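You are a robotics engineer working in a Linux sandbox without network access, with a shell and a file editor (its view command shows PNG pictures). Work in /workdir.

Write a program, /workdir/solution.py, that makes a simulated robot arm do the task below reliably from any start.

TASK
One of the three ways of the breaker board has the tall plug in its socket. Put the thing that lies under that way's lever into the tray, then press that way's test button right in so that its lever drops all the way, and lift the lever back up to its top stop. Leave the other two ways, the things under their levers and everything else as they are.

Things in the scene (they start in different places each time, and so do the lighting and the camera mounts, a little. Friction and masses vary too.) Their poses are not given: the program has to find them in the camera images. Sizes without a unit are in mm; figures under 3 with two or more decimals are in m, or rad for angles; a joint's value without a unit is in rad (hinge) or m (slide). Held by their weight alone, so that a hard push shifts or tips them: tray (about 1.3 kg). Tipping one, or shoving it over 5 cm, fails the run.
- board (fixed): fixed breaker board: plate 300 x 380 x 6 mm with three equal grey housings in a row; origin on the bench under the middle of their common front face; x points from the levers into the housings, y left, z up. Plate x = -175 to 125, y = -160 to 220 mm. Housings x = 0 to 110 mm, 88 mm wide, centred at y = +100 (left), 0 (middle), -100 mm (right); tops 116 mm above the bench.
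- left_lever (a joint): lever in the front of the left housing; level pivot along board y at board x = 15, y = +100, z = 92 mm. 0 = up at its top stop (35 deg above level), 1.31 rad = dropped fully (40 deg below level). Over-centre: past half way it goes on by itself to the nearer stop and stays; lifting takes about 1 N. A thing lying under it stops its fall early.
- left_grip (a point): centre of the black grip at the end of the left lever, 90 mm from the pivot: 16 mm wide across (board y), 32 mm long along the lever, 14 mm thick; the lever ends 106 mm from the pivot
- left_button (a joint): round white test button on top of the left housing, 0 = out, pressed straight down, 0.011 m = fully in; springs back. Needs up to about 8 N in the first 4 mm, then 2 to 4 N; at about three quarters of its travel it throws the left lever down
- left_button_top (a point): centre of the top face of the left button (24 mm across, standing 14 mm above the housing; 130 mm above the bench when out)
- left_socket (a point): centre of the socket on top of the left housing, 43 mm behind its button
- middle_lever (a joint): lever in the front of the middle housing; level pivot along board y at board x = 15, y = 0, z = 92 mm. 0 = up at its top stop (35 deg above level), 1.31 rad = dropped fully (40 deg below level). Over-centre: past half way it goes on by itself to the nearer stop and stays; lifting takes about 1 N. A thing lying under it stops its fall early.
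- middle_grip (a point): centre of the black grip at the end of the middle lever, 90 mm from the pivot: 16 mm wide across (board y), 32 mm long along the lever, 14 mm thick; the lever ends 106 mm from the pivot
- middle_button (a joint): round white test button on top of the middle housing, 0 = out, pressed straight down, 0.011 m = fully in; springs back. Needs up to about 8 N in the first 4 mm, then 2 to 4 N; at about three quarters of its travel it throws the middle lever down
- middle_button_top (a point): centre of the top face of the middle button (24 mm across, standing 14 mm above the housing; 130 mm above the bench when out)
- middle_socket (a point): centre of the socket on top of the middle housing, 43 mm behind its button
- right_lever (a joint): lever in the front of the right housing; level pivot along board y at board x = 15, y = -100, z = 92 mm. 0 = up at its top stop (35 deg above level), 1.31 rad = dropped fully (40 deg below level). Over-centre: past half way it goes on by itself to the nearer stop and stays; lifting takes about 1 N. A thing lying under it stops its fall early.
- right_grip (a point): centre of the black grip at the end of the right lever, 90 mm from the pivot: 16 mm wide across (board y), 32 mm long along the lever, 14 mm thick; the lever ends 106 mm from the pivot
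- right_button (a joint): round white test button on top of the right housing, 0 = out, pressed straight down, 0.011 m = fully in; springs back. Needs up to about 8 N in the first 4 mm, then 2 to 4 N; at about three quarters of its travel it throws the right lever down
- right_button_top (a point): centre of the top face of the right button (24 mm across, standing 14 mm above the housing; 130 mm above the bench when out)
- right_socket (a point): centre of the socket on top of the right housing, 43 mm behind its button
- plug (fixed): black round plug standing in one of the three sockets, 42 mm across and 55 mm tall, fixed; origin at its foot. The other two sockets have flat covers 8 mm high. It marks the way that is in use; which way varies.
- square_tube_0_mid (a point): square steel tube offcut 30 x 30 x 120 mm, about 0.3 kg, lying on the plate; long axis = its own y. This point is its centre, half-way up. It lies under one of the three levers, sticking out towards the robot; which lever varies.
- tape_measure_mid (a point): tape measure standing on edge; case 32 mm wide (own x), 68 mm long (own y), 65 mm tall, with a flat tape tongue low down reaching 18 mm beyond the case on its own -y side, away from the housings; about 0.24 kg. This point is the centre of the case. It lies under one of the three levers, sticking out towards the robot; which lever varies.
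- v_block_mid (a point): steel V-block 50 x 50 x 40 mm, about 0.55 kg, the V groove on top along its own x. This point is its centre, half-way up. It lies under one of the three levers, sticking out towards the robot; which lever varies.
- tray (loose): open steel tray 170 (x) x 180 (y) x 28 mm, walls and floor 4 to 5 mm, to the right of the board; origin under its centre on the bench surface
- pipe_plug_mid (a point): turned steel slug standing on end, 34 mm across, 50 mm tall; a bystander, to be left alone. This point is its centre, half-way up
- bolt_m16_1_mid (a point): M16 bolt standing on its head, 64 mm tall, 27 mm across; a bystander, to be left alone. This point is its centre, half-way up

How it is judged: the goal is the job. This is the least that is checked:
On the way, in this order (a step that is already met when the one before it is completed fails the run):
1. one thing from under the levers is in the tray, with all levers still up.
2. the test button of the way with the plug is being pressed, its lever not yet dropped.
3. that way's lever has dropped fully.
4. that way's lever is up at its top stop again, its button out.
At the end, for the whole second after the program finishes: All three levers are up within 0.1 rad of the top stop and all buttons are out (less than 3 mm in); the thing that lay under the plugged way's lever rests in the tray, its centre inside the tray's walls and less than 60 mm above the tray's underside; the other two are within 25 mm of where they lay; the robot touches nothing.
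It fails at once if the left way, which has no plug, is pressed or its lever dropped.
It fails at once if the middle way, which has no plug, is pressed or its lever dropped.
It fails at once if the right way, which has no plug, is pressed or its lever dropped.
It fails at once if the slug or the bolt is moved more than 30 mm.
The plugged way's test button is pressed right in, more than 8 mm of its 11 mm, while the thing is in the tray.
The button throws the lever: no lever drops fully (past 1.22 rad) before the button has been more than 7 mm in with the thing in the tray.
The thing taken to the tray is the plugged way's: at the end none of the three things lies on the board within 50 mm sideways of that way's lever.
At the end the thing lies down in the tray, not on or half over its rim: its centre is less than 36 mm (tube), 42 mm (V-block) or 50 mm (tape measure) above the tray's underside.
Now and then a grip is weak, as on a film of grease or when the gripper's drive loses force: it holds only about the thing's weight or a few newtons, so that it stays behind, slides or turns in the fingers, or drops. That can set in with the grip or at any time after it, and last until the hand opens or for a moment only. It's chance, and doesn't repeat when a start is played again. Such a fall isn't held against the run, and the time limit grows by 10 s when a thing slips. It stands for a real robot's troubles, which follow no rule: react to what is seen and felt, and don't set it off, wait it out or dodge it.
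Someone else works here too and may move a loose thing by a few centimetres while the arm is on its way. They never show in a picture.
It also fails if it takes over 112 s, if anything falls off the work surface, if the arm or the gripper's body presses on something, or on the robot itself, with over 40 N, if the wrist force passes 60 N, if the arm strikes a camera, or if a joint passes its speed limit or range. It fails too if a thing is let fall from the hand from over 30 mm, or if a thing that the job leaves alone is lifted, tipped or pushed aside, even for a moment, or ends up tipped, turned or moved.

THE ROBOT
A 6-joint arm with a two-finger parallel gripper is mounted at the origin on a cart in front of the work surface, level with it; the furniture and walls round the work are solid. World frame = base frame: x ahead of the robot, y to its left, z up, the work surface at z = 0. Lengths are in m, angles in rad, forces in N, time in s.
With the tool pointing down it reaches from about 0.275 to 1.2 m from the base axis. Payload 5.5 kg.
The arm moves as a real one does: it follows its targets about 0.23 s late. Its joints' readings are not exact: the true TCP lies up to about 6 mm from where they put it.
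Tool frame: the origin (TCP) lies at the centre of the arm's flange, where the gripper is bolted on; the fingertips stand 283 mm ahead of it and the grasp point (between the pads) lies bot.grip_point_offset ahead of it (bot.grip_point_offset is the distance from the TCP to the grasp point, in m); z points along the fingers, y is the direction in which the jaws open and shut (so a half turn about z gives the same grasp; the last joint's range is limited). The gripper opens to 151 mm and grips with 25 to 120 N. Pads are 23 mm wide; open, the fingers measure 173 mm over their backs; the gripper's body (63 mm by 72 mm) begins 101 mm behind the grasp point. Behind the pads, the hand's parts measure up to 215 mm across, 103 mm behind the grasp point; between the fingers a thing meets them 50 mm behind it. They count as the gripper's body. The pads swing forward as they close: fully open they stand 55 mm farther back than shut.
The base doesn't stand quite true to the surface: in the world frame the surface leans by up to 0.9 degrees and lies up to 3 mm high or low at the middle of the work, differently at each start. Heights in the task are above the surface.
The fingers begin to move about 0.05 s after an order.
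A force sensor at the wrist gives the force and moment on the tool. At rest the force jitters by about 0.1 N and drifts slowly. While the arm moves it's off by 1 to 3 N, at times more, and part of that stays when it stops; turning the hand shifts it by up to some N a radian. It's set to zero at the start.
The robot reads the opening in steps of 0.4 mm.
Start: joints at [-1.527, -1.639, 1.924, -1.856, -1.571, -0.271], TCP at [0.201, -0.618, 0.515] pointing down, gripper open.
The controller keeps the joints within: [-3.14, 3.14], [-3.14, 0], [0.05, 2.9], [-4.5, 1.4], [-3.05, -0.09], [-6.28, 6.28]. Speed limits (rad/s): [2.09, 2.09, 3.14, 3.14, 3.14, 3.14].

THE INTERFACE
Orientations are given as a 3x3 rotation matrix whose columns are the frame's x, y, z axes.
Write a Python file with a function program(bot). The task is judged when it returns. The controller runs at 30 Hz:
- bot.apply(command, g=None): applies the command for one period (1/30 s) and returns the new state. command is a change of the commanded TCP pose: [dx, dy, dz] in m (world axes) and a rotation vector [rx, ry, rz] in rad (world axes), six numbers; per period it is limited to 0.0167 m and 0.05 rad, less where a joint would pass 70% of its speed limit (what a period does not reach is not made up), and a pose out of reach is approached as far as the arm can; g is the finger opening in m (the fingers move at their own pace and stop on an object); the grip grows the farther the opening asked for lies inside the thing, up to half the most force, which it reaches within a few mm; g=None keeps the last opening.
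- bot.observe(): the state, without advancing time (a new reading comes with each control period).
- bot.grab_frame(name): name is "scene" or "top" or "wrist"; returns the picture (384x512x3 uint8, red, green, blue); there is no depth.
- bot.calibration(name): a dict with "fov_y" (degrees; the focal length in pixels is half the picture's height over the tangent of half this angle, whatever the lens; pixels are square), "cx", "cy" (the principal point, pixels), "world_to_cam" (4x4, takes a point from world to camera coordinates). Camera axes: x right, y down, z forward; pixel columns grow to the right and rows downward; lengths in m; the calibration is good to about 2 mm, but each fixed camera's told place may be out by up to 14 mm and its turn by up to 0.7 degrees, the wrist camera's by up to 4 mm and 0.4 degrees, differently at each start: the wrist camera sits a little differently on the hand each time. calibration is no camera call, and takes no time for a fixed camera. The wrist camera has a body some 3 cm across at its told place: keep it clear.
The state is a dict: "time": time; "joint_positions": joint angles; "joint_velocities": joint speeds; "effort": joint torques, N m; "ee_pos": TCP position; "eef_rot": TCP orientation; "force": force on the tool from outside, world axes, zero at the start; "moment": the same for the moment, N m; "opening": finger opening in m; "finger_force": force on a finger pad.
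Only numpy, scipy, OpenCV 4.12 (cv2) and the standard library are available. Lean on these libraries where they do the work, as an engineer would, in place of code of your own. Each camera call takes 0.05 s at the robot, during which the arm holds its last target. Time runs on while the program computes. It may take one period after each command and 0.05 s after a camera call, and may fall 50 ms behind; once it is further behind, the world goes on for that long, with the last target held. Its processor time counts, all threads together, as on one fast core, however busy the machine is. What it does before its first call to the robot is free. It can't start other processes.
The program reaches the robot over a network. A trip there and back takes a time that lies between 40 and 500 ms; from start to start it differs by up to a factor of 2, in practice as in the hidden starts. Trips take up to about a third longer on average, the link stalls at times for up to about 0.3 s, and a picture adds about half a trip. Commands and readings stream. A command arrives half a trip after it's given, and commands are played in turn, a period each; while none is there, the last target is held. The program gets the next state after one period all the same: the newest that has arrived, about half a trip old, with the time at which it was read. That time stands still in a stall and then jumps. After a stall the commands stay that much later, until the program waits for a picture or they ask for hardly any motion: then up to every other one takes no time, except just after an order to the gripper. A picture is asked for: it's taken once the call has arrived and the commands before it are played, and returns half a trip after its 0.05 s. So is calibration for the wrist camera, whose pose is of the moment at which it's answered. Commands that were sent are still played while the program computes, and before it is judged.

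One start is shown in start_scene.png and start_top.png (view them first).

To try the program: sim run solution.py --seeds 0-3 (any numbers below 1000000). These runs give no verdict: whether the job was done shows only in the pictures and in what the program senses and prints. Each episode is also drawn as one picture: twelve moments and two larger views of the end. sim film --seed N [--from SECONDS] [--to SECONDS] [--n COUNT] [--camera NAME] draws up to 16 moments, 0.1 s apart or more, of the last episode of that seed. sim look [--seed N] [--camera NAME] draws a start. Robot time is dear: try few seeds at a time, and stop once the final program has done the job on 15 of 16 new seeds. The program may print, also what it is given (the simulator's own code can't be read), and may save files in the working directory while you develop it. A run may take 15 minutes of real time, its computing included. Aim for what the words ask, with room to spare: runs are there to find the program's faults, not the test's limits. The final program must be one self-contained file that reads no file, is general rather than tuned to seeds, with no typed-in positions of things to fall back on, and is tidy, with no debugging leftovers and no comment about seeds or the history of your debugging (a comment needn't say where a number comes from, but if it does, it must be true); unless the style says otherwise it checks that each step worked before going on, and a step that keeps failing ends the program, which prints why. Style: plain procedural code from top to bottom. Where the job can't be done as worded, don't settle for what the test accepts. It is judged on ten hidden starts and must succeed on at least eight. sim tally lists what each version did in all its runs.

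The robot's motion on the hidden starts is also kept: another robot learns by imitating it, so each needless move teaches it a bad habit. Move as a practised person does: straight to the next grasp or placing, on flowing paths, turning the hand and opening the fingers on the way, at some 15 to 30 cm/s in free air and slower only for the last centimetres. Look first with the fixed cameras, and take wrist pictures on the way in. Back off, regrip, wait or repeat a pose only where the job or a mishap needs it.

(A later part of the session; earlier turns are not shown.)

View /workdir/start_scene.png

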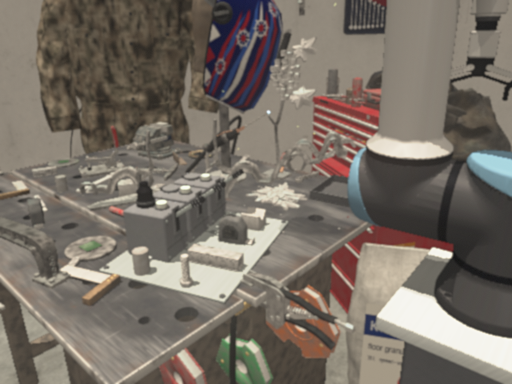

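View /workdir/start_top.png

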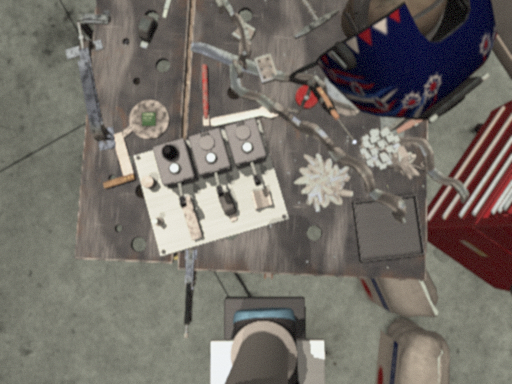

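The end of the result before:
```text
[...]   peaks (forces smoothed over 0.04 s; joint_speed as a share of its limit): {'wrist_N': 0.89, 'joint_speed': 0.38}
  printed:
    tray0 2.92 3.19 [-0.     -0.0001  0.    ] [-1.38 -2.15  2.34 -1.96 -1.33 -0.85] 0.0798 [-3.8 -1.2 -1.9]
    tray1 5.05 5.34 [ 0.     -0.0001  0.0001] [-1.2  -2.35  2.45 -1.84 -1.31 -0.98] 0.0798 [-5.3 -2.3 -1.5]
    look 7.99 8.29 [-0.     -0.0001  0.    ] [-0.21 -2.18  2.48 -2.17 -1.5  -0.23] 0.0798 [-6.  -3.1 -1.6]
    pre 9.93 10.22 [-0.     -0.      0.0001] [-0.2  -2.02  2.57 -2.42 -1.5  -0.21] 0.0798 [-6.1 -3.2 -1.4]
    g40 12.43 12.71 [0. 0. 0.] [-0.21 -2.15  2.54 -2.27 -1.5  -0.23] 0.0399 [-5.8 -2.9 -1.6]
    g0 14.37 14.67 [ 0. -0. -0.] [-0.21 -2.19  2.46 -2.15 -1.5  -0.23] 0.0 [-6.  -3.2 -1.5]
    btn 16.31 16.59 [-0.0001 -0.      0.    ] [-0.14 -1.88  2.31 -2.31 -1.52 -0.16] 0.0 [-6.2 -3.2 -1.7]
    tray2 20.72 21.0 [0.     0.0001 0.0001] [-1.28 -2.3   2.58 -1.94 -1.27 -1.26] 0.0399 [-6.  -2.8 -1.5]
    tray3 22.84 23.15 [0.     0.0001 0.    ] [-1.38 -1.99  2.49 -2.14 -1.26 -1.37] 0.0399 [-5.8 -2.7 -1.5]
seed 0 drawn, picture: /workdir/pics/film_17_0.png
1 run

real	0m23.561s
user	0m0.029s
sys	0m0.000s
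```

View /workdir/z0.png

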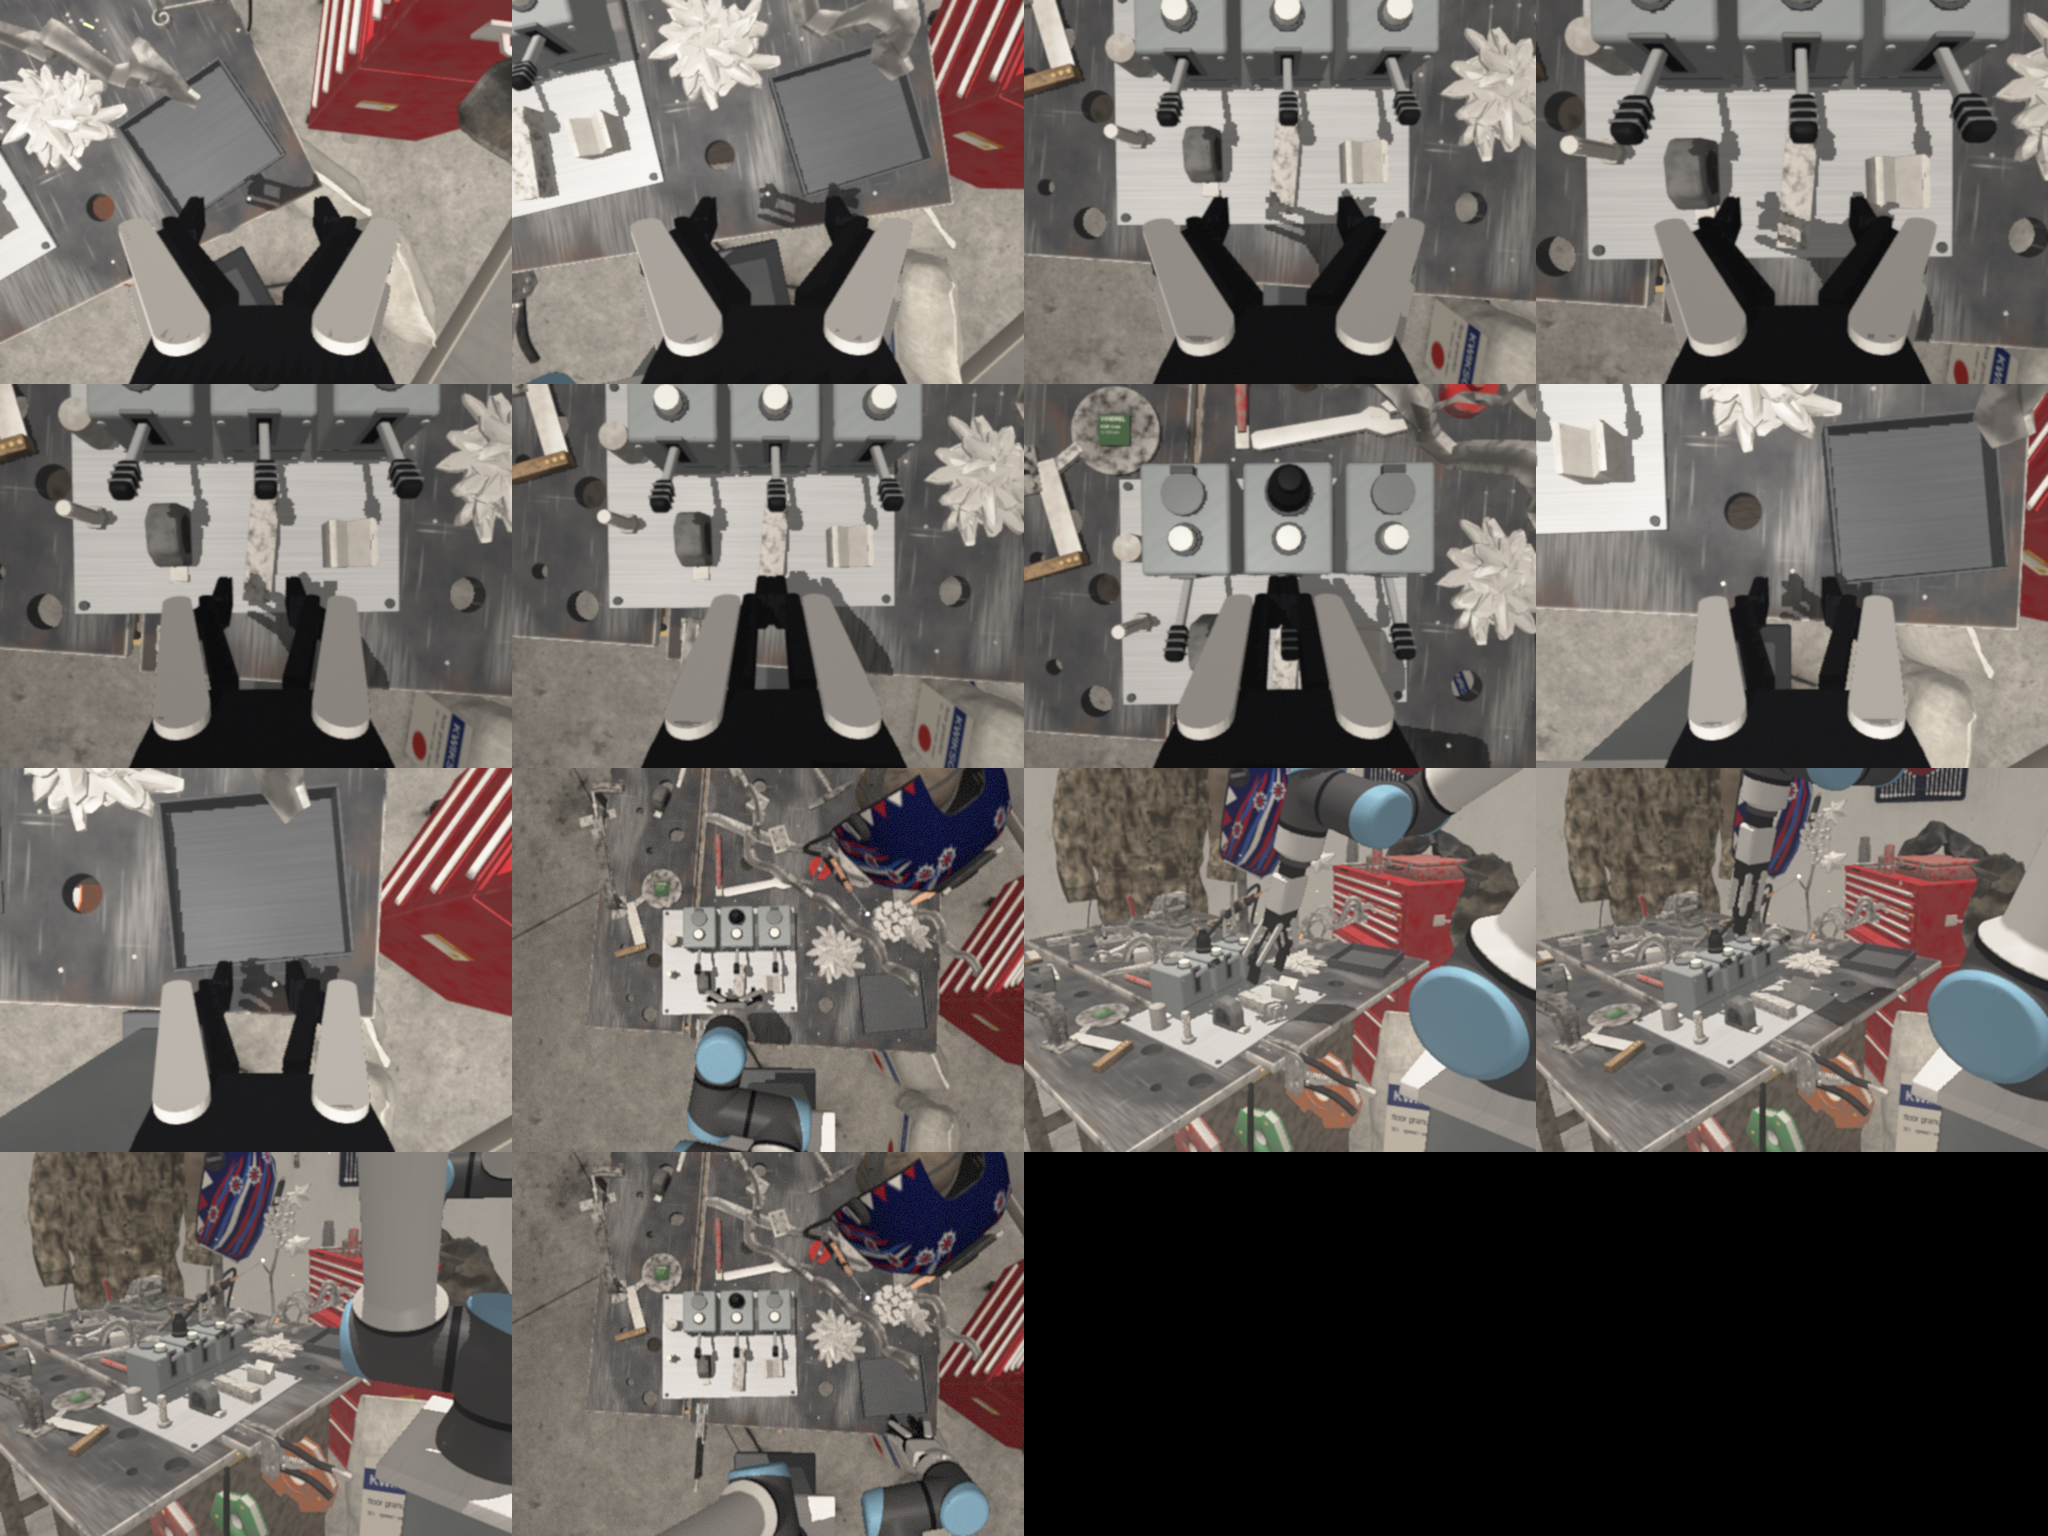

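```bash
cd /workdir; for s in 1 6 11 14 3; do sim run ex.py --seeds $s | head -2; done; cat > z.py <<'E'
from v0 import *
d=pickle.load(open('d/e000.pkl','rb'));P={p['name']:p for p in d['pics']}
A=[]
for n,u in (('tray0',(197,100)),('tray1',(388,78)),('tray3',(292,54))):
    M=K_of(P[n]['c'])@P[n]['c']['world_to_cam'][:3];A+=[u[0]*M[2]-M[0],u[1]*M[2]-M[1]]
X=np.linalg.svd(np.array(A))[2][-1];print(X[:3]/X[3])
up=lambda a,f:cv2.resize(a,None,fx=f,fy=f,interpolation=cv2.INTER_CUBIC)[...,::-1]
cv2.imwrite('z0.png',up(P['look']['im'][:260,60:460],4))
L=[]
for k in range(6):
    d=pickle.load(open('d/e%03d.pkl'%k,'rb'));P={p['name']:p for p in d['pics']};L+=[P['look']['im'],P['tray3']['im']]
cv2.imwrite('z1.png',np.vstack([np.hstack(L[i*4:i*4+4]) for i in range(3)])[...,::-1])
E
python3 z.py
```

View /workdir/z0.png

View /workdir/z1.png

```text
seed 1: ran (25.17 s, 0.42 s of it while the program computed)
  peaks (forces smoothed over 0.04 s; joint_speed as a share of its limit): {'wrist_N': 0.84, 'joint_speed': 0.49}
seed 6: ran (25.2 s, 0.43 s of it while the program computed)
  peaks (forces smoothed over 0.04 s; joint_speed as a share of its limit): {'wrist_N': 1.05, 'joint_speed': 0.33}
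seed 11: ran (27.6 s, 0.41 s of it while the program computed)
  peaks (forces smoothed over 0.04 s; joint_speed as a share of its limit): {'wrist_N': 0.9, 'joint_speed': 0.25}
seed 14: ran (26.68 s, 0.39 s of it while the program computed)
  peaks (forces smoothed over 0.04 s; joint_speed as a share of its limit): {'wrist_N': 0.91, 'joint_speed': 0.3}
seed 3: ran (24.75 s, 0.42 s of it while the program computed)
  peaks (forces smoothed over 0.04 s; joint_speed as a share of its limit): {'wrist_N': 0.9, 'joint_speed': 0.21}; upsets: ['tray was moved 25 mm at 2.2 s']
[ 0.46999262 -0.35408058  0.1258723 ]
```

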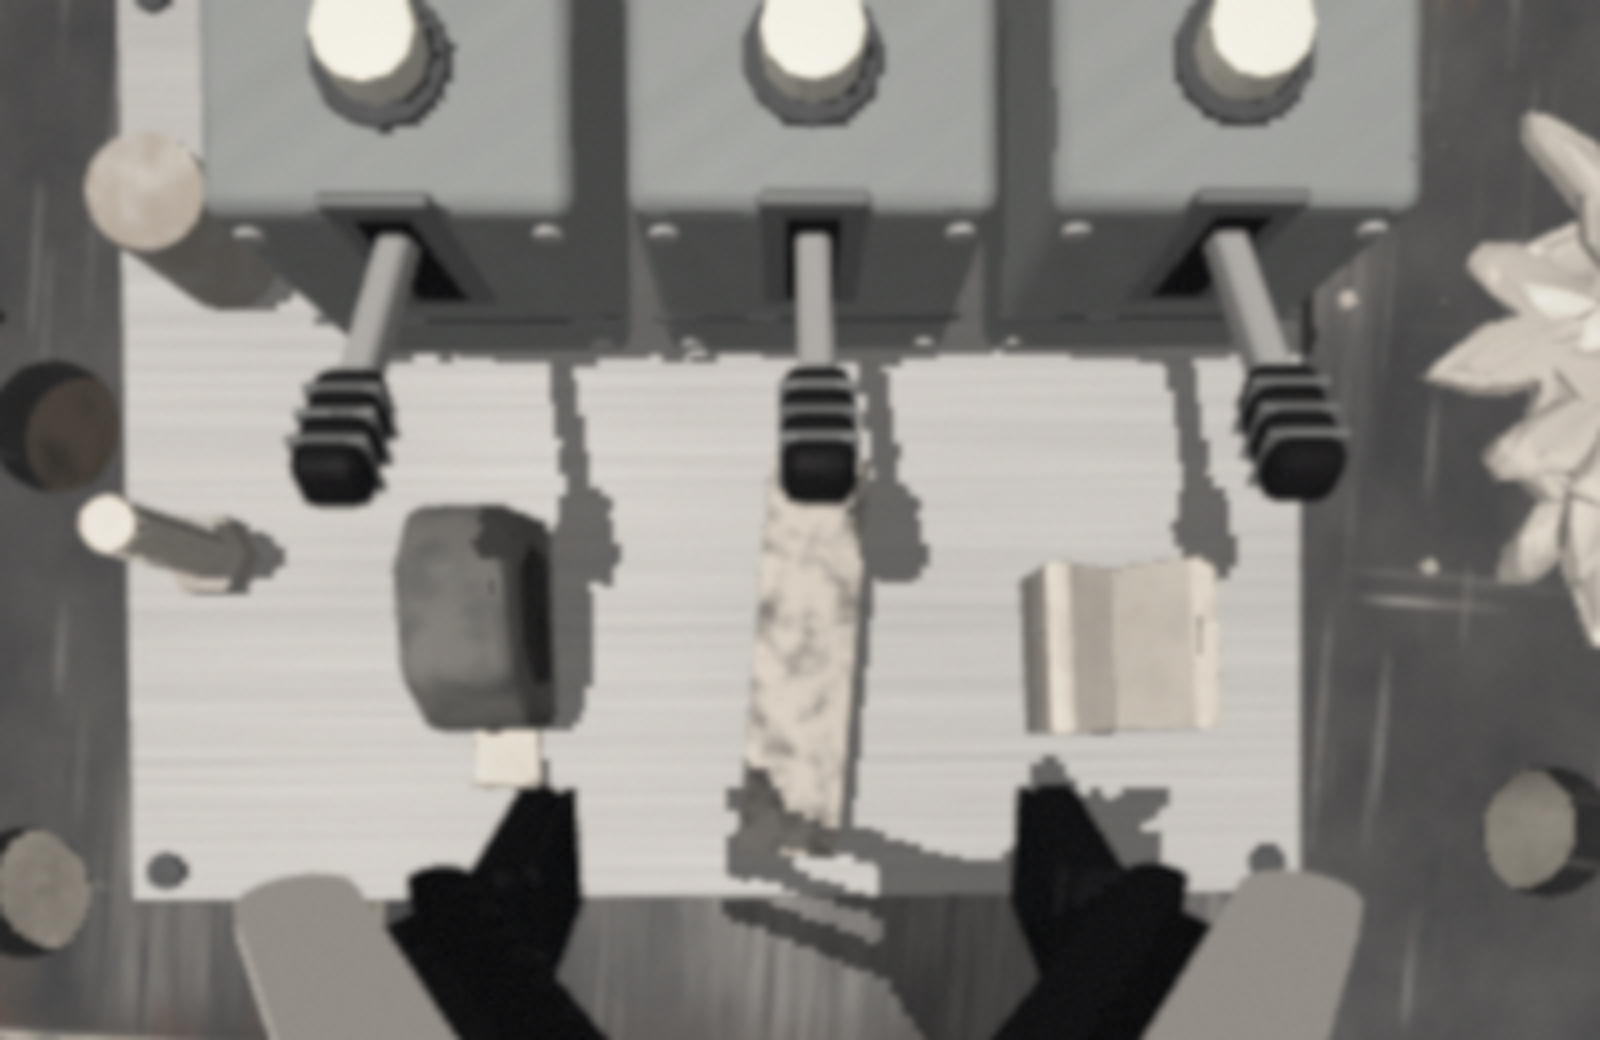

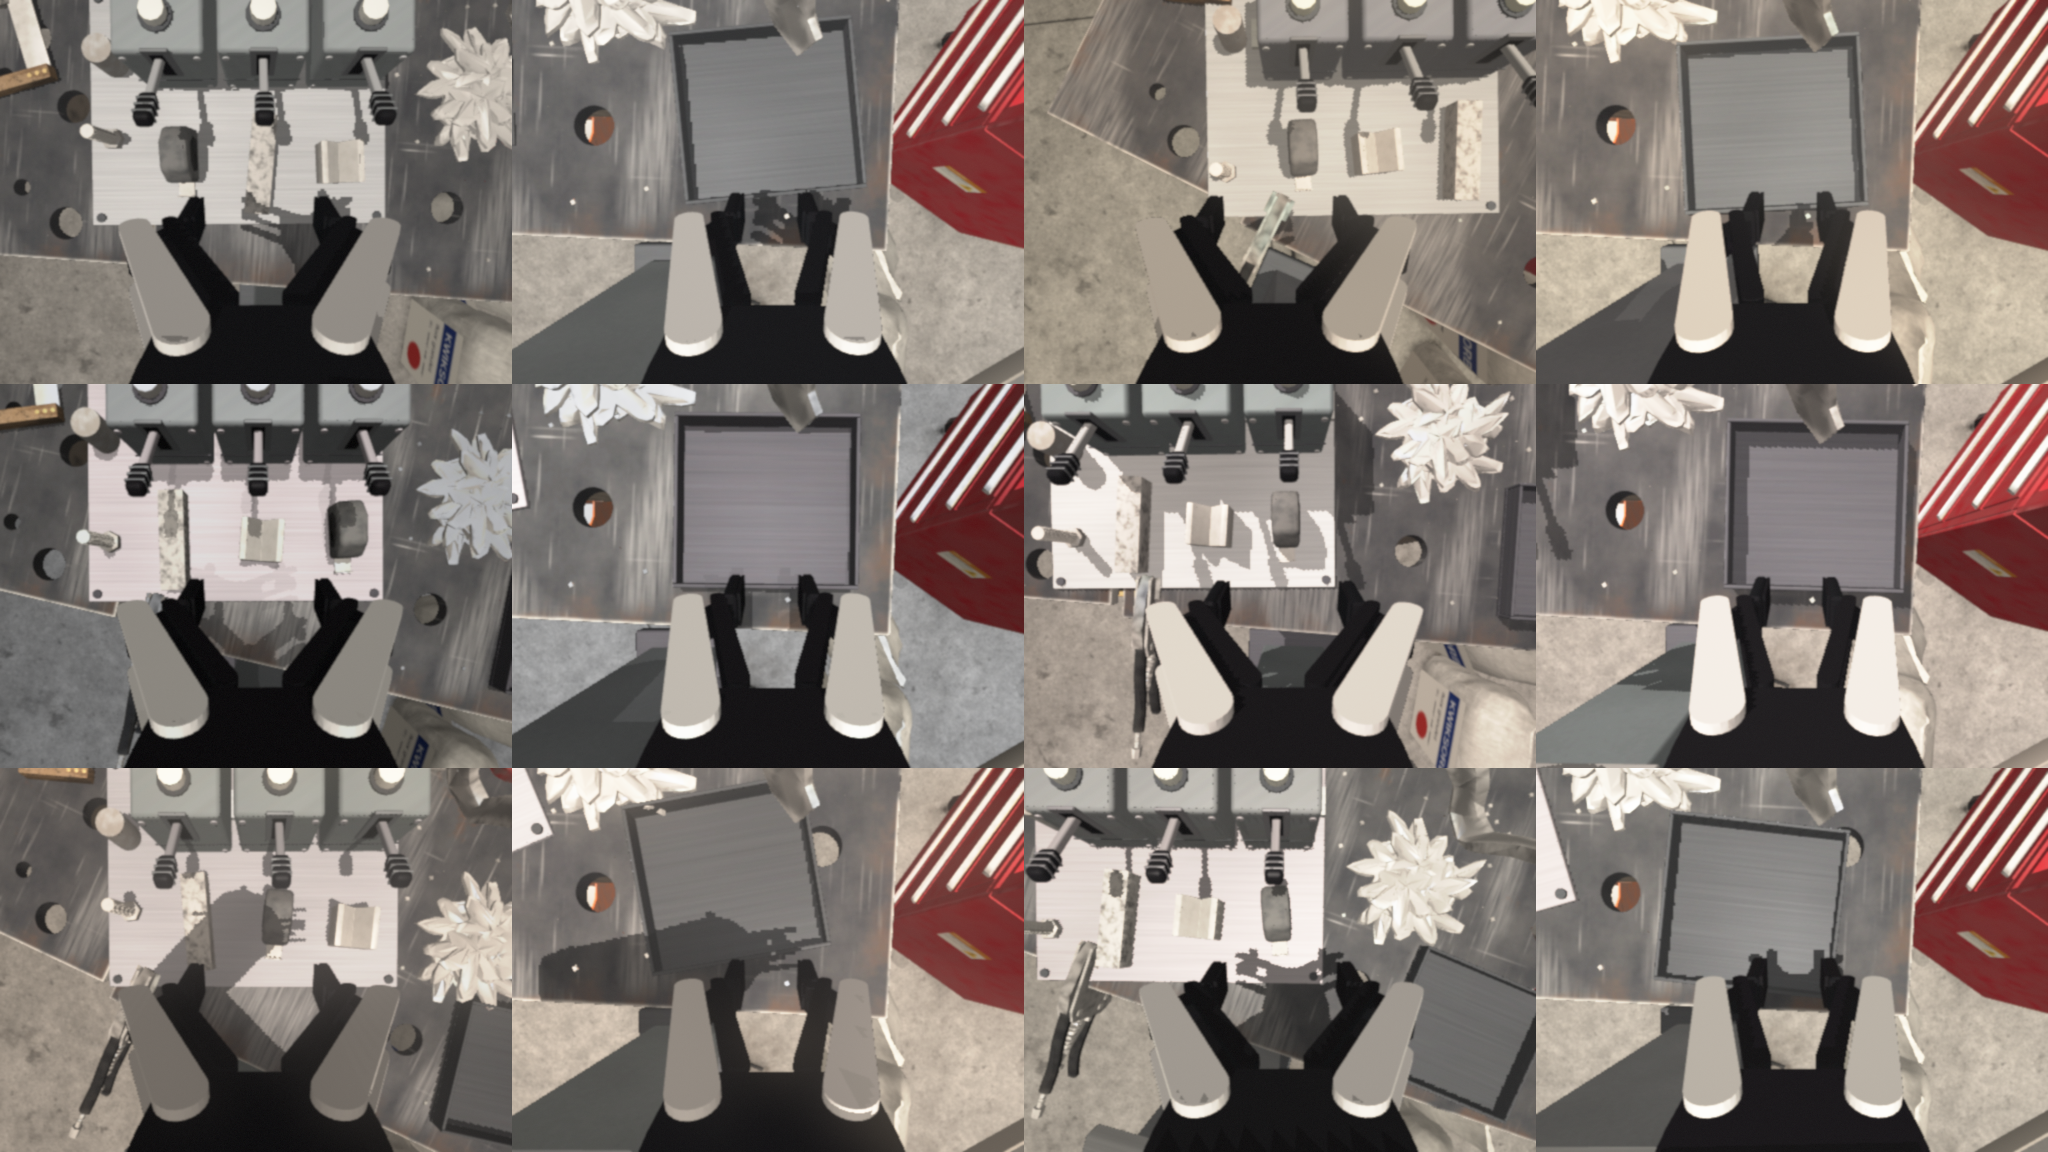

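```bash
cd /workdir; cat > vis.py <<'E'
import cv2
import numpy as np
from scipy.optimize import least_squares, linear_sum_assignment
from scipy.spatial.transform import Rotation

cv2.setNumThreads(1)

WAY_Y = (0.1, 0.0, -0.1)
PLATE_Z = 0.006
BUTTON = (0.037, 0.130)
PIVOT = np.array([0.015, 0.0, 0.092])
UP, DOWN = np.radians(35), np.radians(-40)


def frame(x=0.0, y=0.0, z=0.0, yaw=0.0):
    T = np.eye(4)
    T[:3, :3] = Rotation.from_euler("z", yaw).as_matrix()
    T[:3, 3] = x, y, z
    return T


def at(T, p):
    return np.asarray(p) @ T[:3, :3].T + T[:3, 3]


def yaw_of(T):
    return np.arctan2(T[1, 0], T[0, 0])


def on_lever(way_y, angle, radius):
    return PIVOT + [-radius * np.cos(angle), way_y, radius * np.sin(angle)]


def edge(a, b, n1=(0, 0, 1), n2=(0, 0, 1), spacing=0.006):
    """Sample rows [point, direction, normal, normal] of an edge between two faces."""
    a, b = np.array(a, float), np.array(b, float)
    length = np.linalg.norm(b - a)
    n = max(1, round(length / spacing))
    points = a + np.outer((np.arange(n) + 0.5) / n, b - a)
    return np.hstack([points, np.tile(np.r_[(b - a) / length, n1, n2], (n, 1))])


def outline(corners, spacing):
    return np.vstack([edge(a, b, spacing=spacing) for a, b in zip(corners, np.roll(corners, -1, 0))])


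def rectangle(x0, x1, y0, y1, z, spacing):
    return outline([(x0, y0, z), (x1, y0, z), (x1, y1, z), (x0, y1, z)], spacing)


def prism(profile_mm, depth_mm, axis):
    """Edges of a counter-clockwise (across, up) profile drawn out along x (axis 0) or y (axis 1)."""
    points = np.zeros((len(profile_mm), 3))
    points[:, [1 - axis, 2]] = np.array(profile_mm) / 1000
    side = np.roll(points, -1, 0) - points
    normals = np.zeros_like(points)
    normals[:, 1 - axis], normals[:, 2] = side[:, 2], -side[:, 1 - axis]
    normals /= np.linalg.norm(normals, axis=1, keepdims=True)
    end = np.eye(3)[axis]
    half = end * depth_mm / 2000
    rows = []
    for i, p in enumerate(points):
        rows.append(edge(p - half, p + half, normals[i - 1], normals[i]))
        rows += [edge(p + s * half, p + side[i] + s * half, normals[i], s * end) for s in (-1, 1)]
    return np.vstack(rows)


def turned(model, R):
    return (model.reshape(-1, 4, 3) @ R.T).reshape(-1, 12)


def lever_model(way_y, angle):
    rows = []
    for s in (-1, 1):
        for r0, r1, half in ((0.03, 0.072, 0.004), (0.076, 0.104, 0.008)):
            rows.append(edge(on_lever(way_y + s * half, angle, r0), on_lever(way_y + s * half, angle, r1)))
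    return np.vstack(rows)


def board_model():
    rows = [edge((-0.175, -0.16, PLATE_Z), (-0.175, 0.22, PLATE_Z), spacing=0.01)]
    rows += [edge((-0.175, y, PLATE_Z), (-0.01, y, PLATE_Z), spacing=0.008) for y in (-0.16, 0.22)]
    ring = np.linspace(0, 2 * np.pi, 14, endpoint=False)
    for y in WAY_Y:
        rows += [edge((0.004, y + s * 0.043, 0.115), (0.106, y + s * 0.043, 0.115)) for s in (-1, 1)]
        rows += [edge((0.001, y + s * 0.016, 0.115), (0.001, y + s * 0.04, 0.115), spacing=0.003) for s in (-1, 1)]
        rows.append(outline(np.c_[BUTTON[0] + 0.012 * np.cos(ring), y + 0.012 * np.sin(ring), 0 * ring + BUTTON[1]], 1))
    return np.vstack(rows)


BOARD = board_model()
TRAY = np.vstack([rectangle(-0.085, 0.085, -0.09, 0.09, 0.028, 0.012),
                  rectangle(-0.081, 0.081, -0.086, 0.086, 0.028, 0.012),
                  rectangle(-0.081, 0.081, -0.086, 0.086, 0.005, 0.012)])
SIZE = {"tube": (0.120, 0.030, 0.030), "V-block": (0.050, 0.050, 0.040), "tape measure": (0.068, 0.032, 0.065)}
SHAPE = {
    "tube": prism([(-15, -15), (15, -15), (15, 15), (-15, 15)], 120, 0),
    "V-block": prism([(-25, -20), (25, -20), (25, 20), (18, 20), (0, 2), (-18, 20), (-25, 20)], 50, 0),
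    "tape measure": prism([(-34, -32.5), (34, -32.5), (34, 4), (30, 18), (20, 28.5), (6, 32.5),
                           (-6, 32.5), (-20, 28.5), (-30, 18), (-34, 4)], 32, 1),
}


def make_view(image, calibration, world_to_cam, faint=0.012):
    f = image.shape[0] / 2 / np.tan(np.radians(calibration["fov_y"]) / 2)
    K = np.array([[f, 0, calibration["cx"]], [0, f, calibration["cy"]], [0, 0, 1]])
    log = cv2.GaussianBlur(np.log(image.astype(np.float32) + 25), (0, 0), 0.6)
    gx, gy = cv2.Sobel(log, -1, 1, 0, scale=1 / 8), cv2.Sobel(log, -1, 0, 1, scale=1 / 8)
    mean = np.full((1, 3), 1 / 3)
    xx, yy, xy = (cv2.transform(a, mean) for a in (gx * gx, gy * gy, gx * gy))
    strongest = cv2.dilate(xx + yy, np.ones((3, 3))) + faint ** 2
    field = cv2.merge([(xx - yy) / strongest, 2 * xy / strongest])
    return {"image": image, "P": K @ world_to_cam[:3], "eye": np.linalg.inv(world_to_cam)[:3, 3], "field": field}


def project(view, points):
    h = points @ view["P"][:, :3].T + view["P"][:, 3]
    return h[..., :2] / h[..., 2:]


def visible(view, model, T):
    """World points, and unit normals in the picture, of the model's edges that show from this view."""
    m = turned(model, T[:3, :3])
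    points = m[:, :3] + T[:3, 3]
    ray = view["eye"] - points
    front1, front2 = (m[:, 6:9] * ray).sum(1) > 0, (m[:, 9:] * ray).sum(1) > 0
    bend = (m[:, 6:9] * m[:, 9:]).sum(1)
    smooth = (bend > 0.8) & (bend < 0.999)
    along = (project(view, points + 0.001 * m[:, 3:6]) - project(view, points))
    length = np.linalg.norm(along, axis=1)
    keep = np.where(smooth, front1 ^ front2, front1 | front2) & (length > 0.3 * length.max())
    return points[keep], (along[:, ::-1] * [1, -1])[keep] / length[keep, None]


def match(field, pixels, normals):
    """How well the picture's edges at these pixels (rows x samples) agree with the normals, -1 to 1."""
    found = cv2.remap(field, pixels.astype(np.float32), None, cv2.INTER_LINEAR)
    nx, ny = normals.T.astype(np.float32)
    return found[..., 0] * (nx * nx - ny * ny) + found[..., 1] * (2 * nx * ny)


def scan(view, field, model, T, reach, step, turns):
    """Score the model on a grid of shifts in T's own xy plane, for each of the turns about its z."""
    line = np.arange(-round(reach / step), round(reach / step) + 1) * step
    shifts = np.stack(np.meshgrid(line, line), -1).reshape(-1, 2)
    moved = (shifts @ (view["P"][:, :3] @ T[:3, :2]).T).astype(np.float32)
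    scores = []
    for turn in turns:
        points, normals = visible(view, model, T @ frame(yaw=turn))
        h = (points @ view["P"][:, :3].T + view["P"][:, 3]).astype(np.float32)
        u, v, w = (h[:, i] + moved[:, i, None] for i in range(3))
        scores.append(match(field, cv2.merge([u / w, v / w]), normals).mean(1))
    return shifts, np.array(scores)


def search(view, model, T, reach, turn, step=0.003, turn_step=0.06, tries=4):
    """Best (score, pose) of a model within reach and turn of pose T: a coarse grid, then fine ones."""
    pixel = np.linalg.norm(project(view, at(T, [step, 0, 0])) - project(view, T[:3, 3]))
    blurred = cv2.GaussianBlur(view["field"], (0, 0), max(0.5, 0.55 * pixel))
    turns = np.arange(-round(turn / turn_step), round(turn / turn_step) + 1) * turn_step
    shifts, scores = scan(view, blurred, model, T, reach, step, turns)
    results = []
    for _ in range(tries):
        i, j = np.unravel_index(scores.argmax(), scores.shape)
        near = np.outer(abs(turns - turns[i]) < 2.5 * turn_step, abs(shifts - shifts[j]).max(1) < 1.5 * step)
        scores[near] = -1
        guess = T @ frame(*shifts[j], 0, turns[i])
        fine_turns = np.linspace(-1, 1, 7) * turn_step
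        fine_shifts, fine = scan(view, view["field"], model, guess, step, step / 4, fine_turns)
        i, j = np.unravel_index(fine.argmax(), fine.shape)
        results.append((fine[i, j], guess @ frame(*fine_shifts[j], 0, fine_turns[i])))
    return max(results, key=lambda r: r[0])


def refine(view, model, T, slack):
    """Fit all six freedoms to the nearest edges; slack is how far each is expected to be from T."""
    def moved(x):
        D = frame(*x[:3])
        D[:3, :3] = Rotation.from_rotvec(x[3:]).as_matrix()
        return T @ D

    x = np.zeros(6)
    for span in (5, 3, 2):
        points, normals = visible(view, model, moved(x))
        offsets = np.arange(-span, span + 0.01, 0.25)
        pixels = project(view, points) + offsets[:, None, None] * normals
        fit = match(view["field"], pixels, normals) * (1 - 0.3 * (offsets[:, None] / span) ** 2)
        good = fit.max(0) > 0.4
        targets, normals = pixels[fit.argmax(0), np.arange(len(points))][good], normals[good]
        local = at(np.linalg.inv(moved(x)), points[good])

        def errors(x):
            miss = ((project(view, at(moved(x), local)) - targets) * normals).sum(1)
            return np.r_[miss / np.sqrt(1 + abs(miss) / 0.5), x / slack]

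        x = least_squares(errors, x, x_scale=slack, method="lm", max_nfev=40).x
    return moved(x)


def score(view, model, T):
    points, normals = visible(view, model, T)
    pixels = project(view, points)
    seen = ((pixels > 2) & (pixels < np.array(view["image"].shape[1::-1]) - 3)).all(1)
    return match(view["field"], pixels[None], normals)[0, seen].sum() / max(seen.sum(), len(seen) / 3)
E
cat > t1.py <<'E'
from vis import *
import pickle,time,sys
def draw(im,view,model,T,col,f=3):
    p,_=visible(view,model,T)
    for u in project(view,p): cv2.circle(im,tuple(int(x) for x in (u+.5)*f),1,col,-1)
if __name__=='__main__':
  L=[]
  for k in range(6):
    d=pickle.load(open('d/e%03d.pkl'%k,'rb'));P={p['name']:p for p in d['pics']}
    for n in ['look','pre','g40','g0','btn']:
        p=P[n];t0=time.process_time()
        v=make_view(p['im'],p['c'],p['c']['world_to_cam'])
        s,B=search(v,BOARD,d['B'],0.036,0.04,0.004,0.02,2);B=refine(v,BOARD,B,np.array([.01,.01,.004,.008,.008,.03]))
        t1=time.process_time()
        print(k,n,round(s,2),round(score(v,BOARD,B),2),(B[:3,3]*1000).round(1),np.degrees(Rotation.from_matrix(B[:3,:3]).as_euler('xyz')).round(2),((B-d['B'])[:2,3]*1000).round(),round(t1-t0,2))
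        if n!='pre':continue
        im=cv2.resize(p['im'],None,fx=3,fy=3,interpolation=cv2.INTER_CUBIC);draw(im,v,BOARD,B,(0,255,0))
        S=[[search(v,SHAPE[m],B@frame(-.095,y,PLATE_Z+SIZE[m][2]/2),.04,.25) for m in SIZE] for y in WAY_Y]
        sc=np.array([[a[0] for a in r] for r in S]);print(sc.round(2).tolist(),round(time.process_time()-t1,2))
        for i,j in zip(*linear_sum_assignment(-sc)):
            draw(im,v,SHAPE[list(SIZE)[j]],S[i][j][1],(255,0,0));draw(im,v,lever_model(WAY_Y[i],UP),B,(0,0,255))
        L.append(im[:800,250:1300])
  cv2.imwrite('z0.png',np.vstack([np.hstack(L[i*2:i*2+2]) for i in range(3)])[...,::-1])
E
python3 t1.py
```

View /workdir/z0.png

```text
0 look 0.34 0.67 [599.7 108.4   4.6] [ 0.32 -0.07  1.98] [-6. -4.] 0.04
0 pre 0.23 0.69 [599.7 108.    4.8] [ 0.32 -0.29  1.95] [-6. -4.] 0.03
[[0.20000000298023224, 0.28999999165534973, 0.3499999940395355], [0.4000000059604645, 0.25999999046325684, 0.33000001311302185], [0.28999999165534973, 0.550000011920929, 0.3199999928474426]] 0.1
0 g40 0.23 0.68 [599.5 108.2   5. ] [ 0.3  -0.23  1.95] [-6. -4.] 0.04
0 g0 0.37 0.69 [599.5 108.    4.8] [ 0.28 -0.11  1.9 ] [-7. -4.] 0.03
0 btn 0.45 0.62 [599.5 106.7   4.3] [ 0.33 -0.27  1.95] [-6. -5.] 0.03
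1 look 0.39 0.74 [593.5 165.8   0.8] [-0.31  0.37 24.83] [ 13. -16.] 0.03
1 pre 0.21 0.62 [593.2 166.2   0. ] [2.000e-02 4.200e-01 2.485e+01] [ 13. -16.] 0.03
[[0.27000001072883606, 0.23999999463558197, 0.5], [0.25, 0.6399999856948853, 0.3100000023841858], [0.44999998807907104, 0.1899999976158142, 0.20000000298023224]] 0.11
1 g40 0.27 0.73 [593.2 165.9   1.6] [-0.33  0.15 24.86] [ 13. -16.] 0.03
1 g0 0.42 0.74 [593.7 165.4   1. ] [-0.33  0.27 24.76] [ 14. -17.] 0.03
1 btn 0.5 0.56 [5.940e+02 1.643e+02 3.000e-01] [-0.15  0.28 25.17] [ 14. -18.] 0.03
2 look 0.28 0.72 [595.4 113.2   5.1] [ 0.05  0.1  10.84] [3. 1.] 0.03
2 pre 0.2 0.69 [594.9 113.    5.5] [-0.    0.19 10.81] [3. 1.] 0.03
[[0.4300000071525574, 0.15000000596046448, 0.23999999463558197], [0.25999999046325684, 0.550000011920929, 0.4399999976158142], [0.27000001072883606, 0.3199999928474426, 0.46000000834465027]] 0.1
2 g40 0.2 0.67 [594.8 113.1   6. ] [-0.03  0.11 10.76] [3. 1.] 0.03
2 g0 0.3 0.7 [595.  112.8   5.4] [1.000e-02 3.100e-01 1.085e+01] [3. 1.] 0.03
2 btn 0.42 0.57 [595.1 111.9   4.8] [ 0.06  0.29 10.87] [ 3. -0.] 0.03
3 look 0.29 0.76 [567.7 122.5  -6.1] [-0.87 -0.36  1.92] [20. -7.] 0.03
3 pre 0.18 0.62 [568.2 123.   -3.9] [ 0.11 -0.54  1.81] [20. -7.] 0.03
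[[0.49000000953674316, 0.3100000023841858, 0.28999999165534973], [0.25, 0.6499999761581421, 0.30000001192092896], [0.28999999165534973, 0.23999999463558197, 0.5699999928474426]] 0.1
3 g40 0.22 0.73 [567.6 122.7  -7.2] [-0.64 -0.28  2.06] [20. -7.] 0.03
3 g0 0.31 0.74 [567.6 122.3  -6.1] [-0.82 -0.42  2.02] [20. -8.] 0.03
3 btn 0.36 0.6 [568.8 123.2  -8.4] [-0.67 -0.5   2.06] [21. -7.] 0.03
4 look 0.4 0.67 [ 6.123e+02  1.145e+02 -4.000e-01] [-0.69 -0.42 22.67] [  8. -19.] 0.03
4 pre 0.26 0.62 [611.6 114.2  -0. ] [-0.77 -0.46 22.61] [  8. -20.] 0.03
[[0.4099999964237213, 0.1599999964237213, 0.1899999976158142], [0.23999999463558197, 0.18000000715255737, 0.4300000071525574], [0.28999999165534973, 0.6200000047683716, 0.3199999928474426]] 0.1
4 g40 0.28 0.63 [ 6.118e+02  1.140e+02 -2.000e-01] [-0.66 -0.22 22.62] [  8. -20.] 0.03
4 g0 0.41 0.65 [611.9 114.    0. ] [-0.71 -0.29 22.66] [  8. -20.] 0.03
4 btn 0.51 0.61 [ 6.124e+02  1.134e+02 -4.000e-01] [-0.59 -0.41 22.7 ] [  8. -21.] 0.03
5 look 0.31 0.67 [565.4 104.8  -2.6] [-0.3  -0.62 15.78] [3. 7.] 0.03
5 pre 0.19 0.7 [566.1 105.1  -2.8] [-0.41 -0.6  15.8 ] [4. 7.] 0.04
[[0.47999998927116394, 0.15000000596046448, 0.2199999988079071], [0.23000000417232513, 0.5899999737739563, 0.3499999940395355], [0.30000001192092896, 0.2800000011920929, 0.550000011920929]] 0.1
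5 g40 0.21 0.67 [565.6 104.7  -2.9] [-0.36 -0.49 15.8 ] [4. 7.] 0.03
5 g0 0.37 0.67 [565.7 104.5  -1.7] [-0.3  -0.83 15.8 ] [4. 6.] 0.03
5 btn 0.49 0.62 [566.8 103.9  -1.3] [-0.23 -1.06 15.71] [5. 6.] 0.03
```

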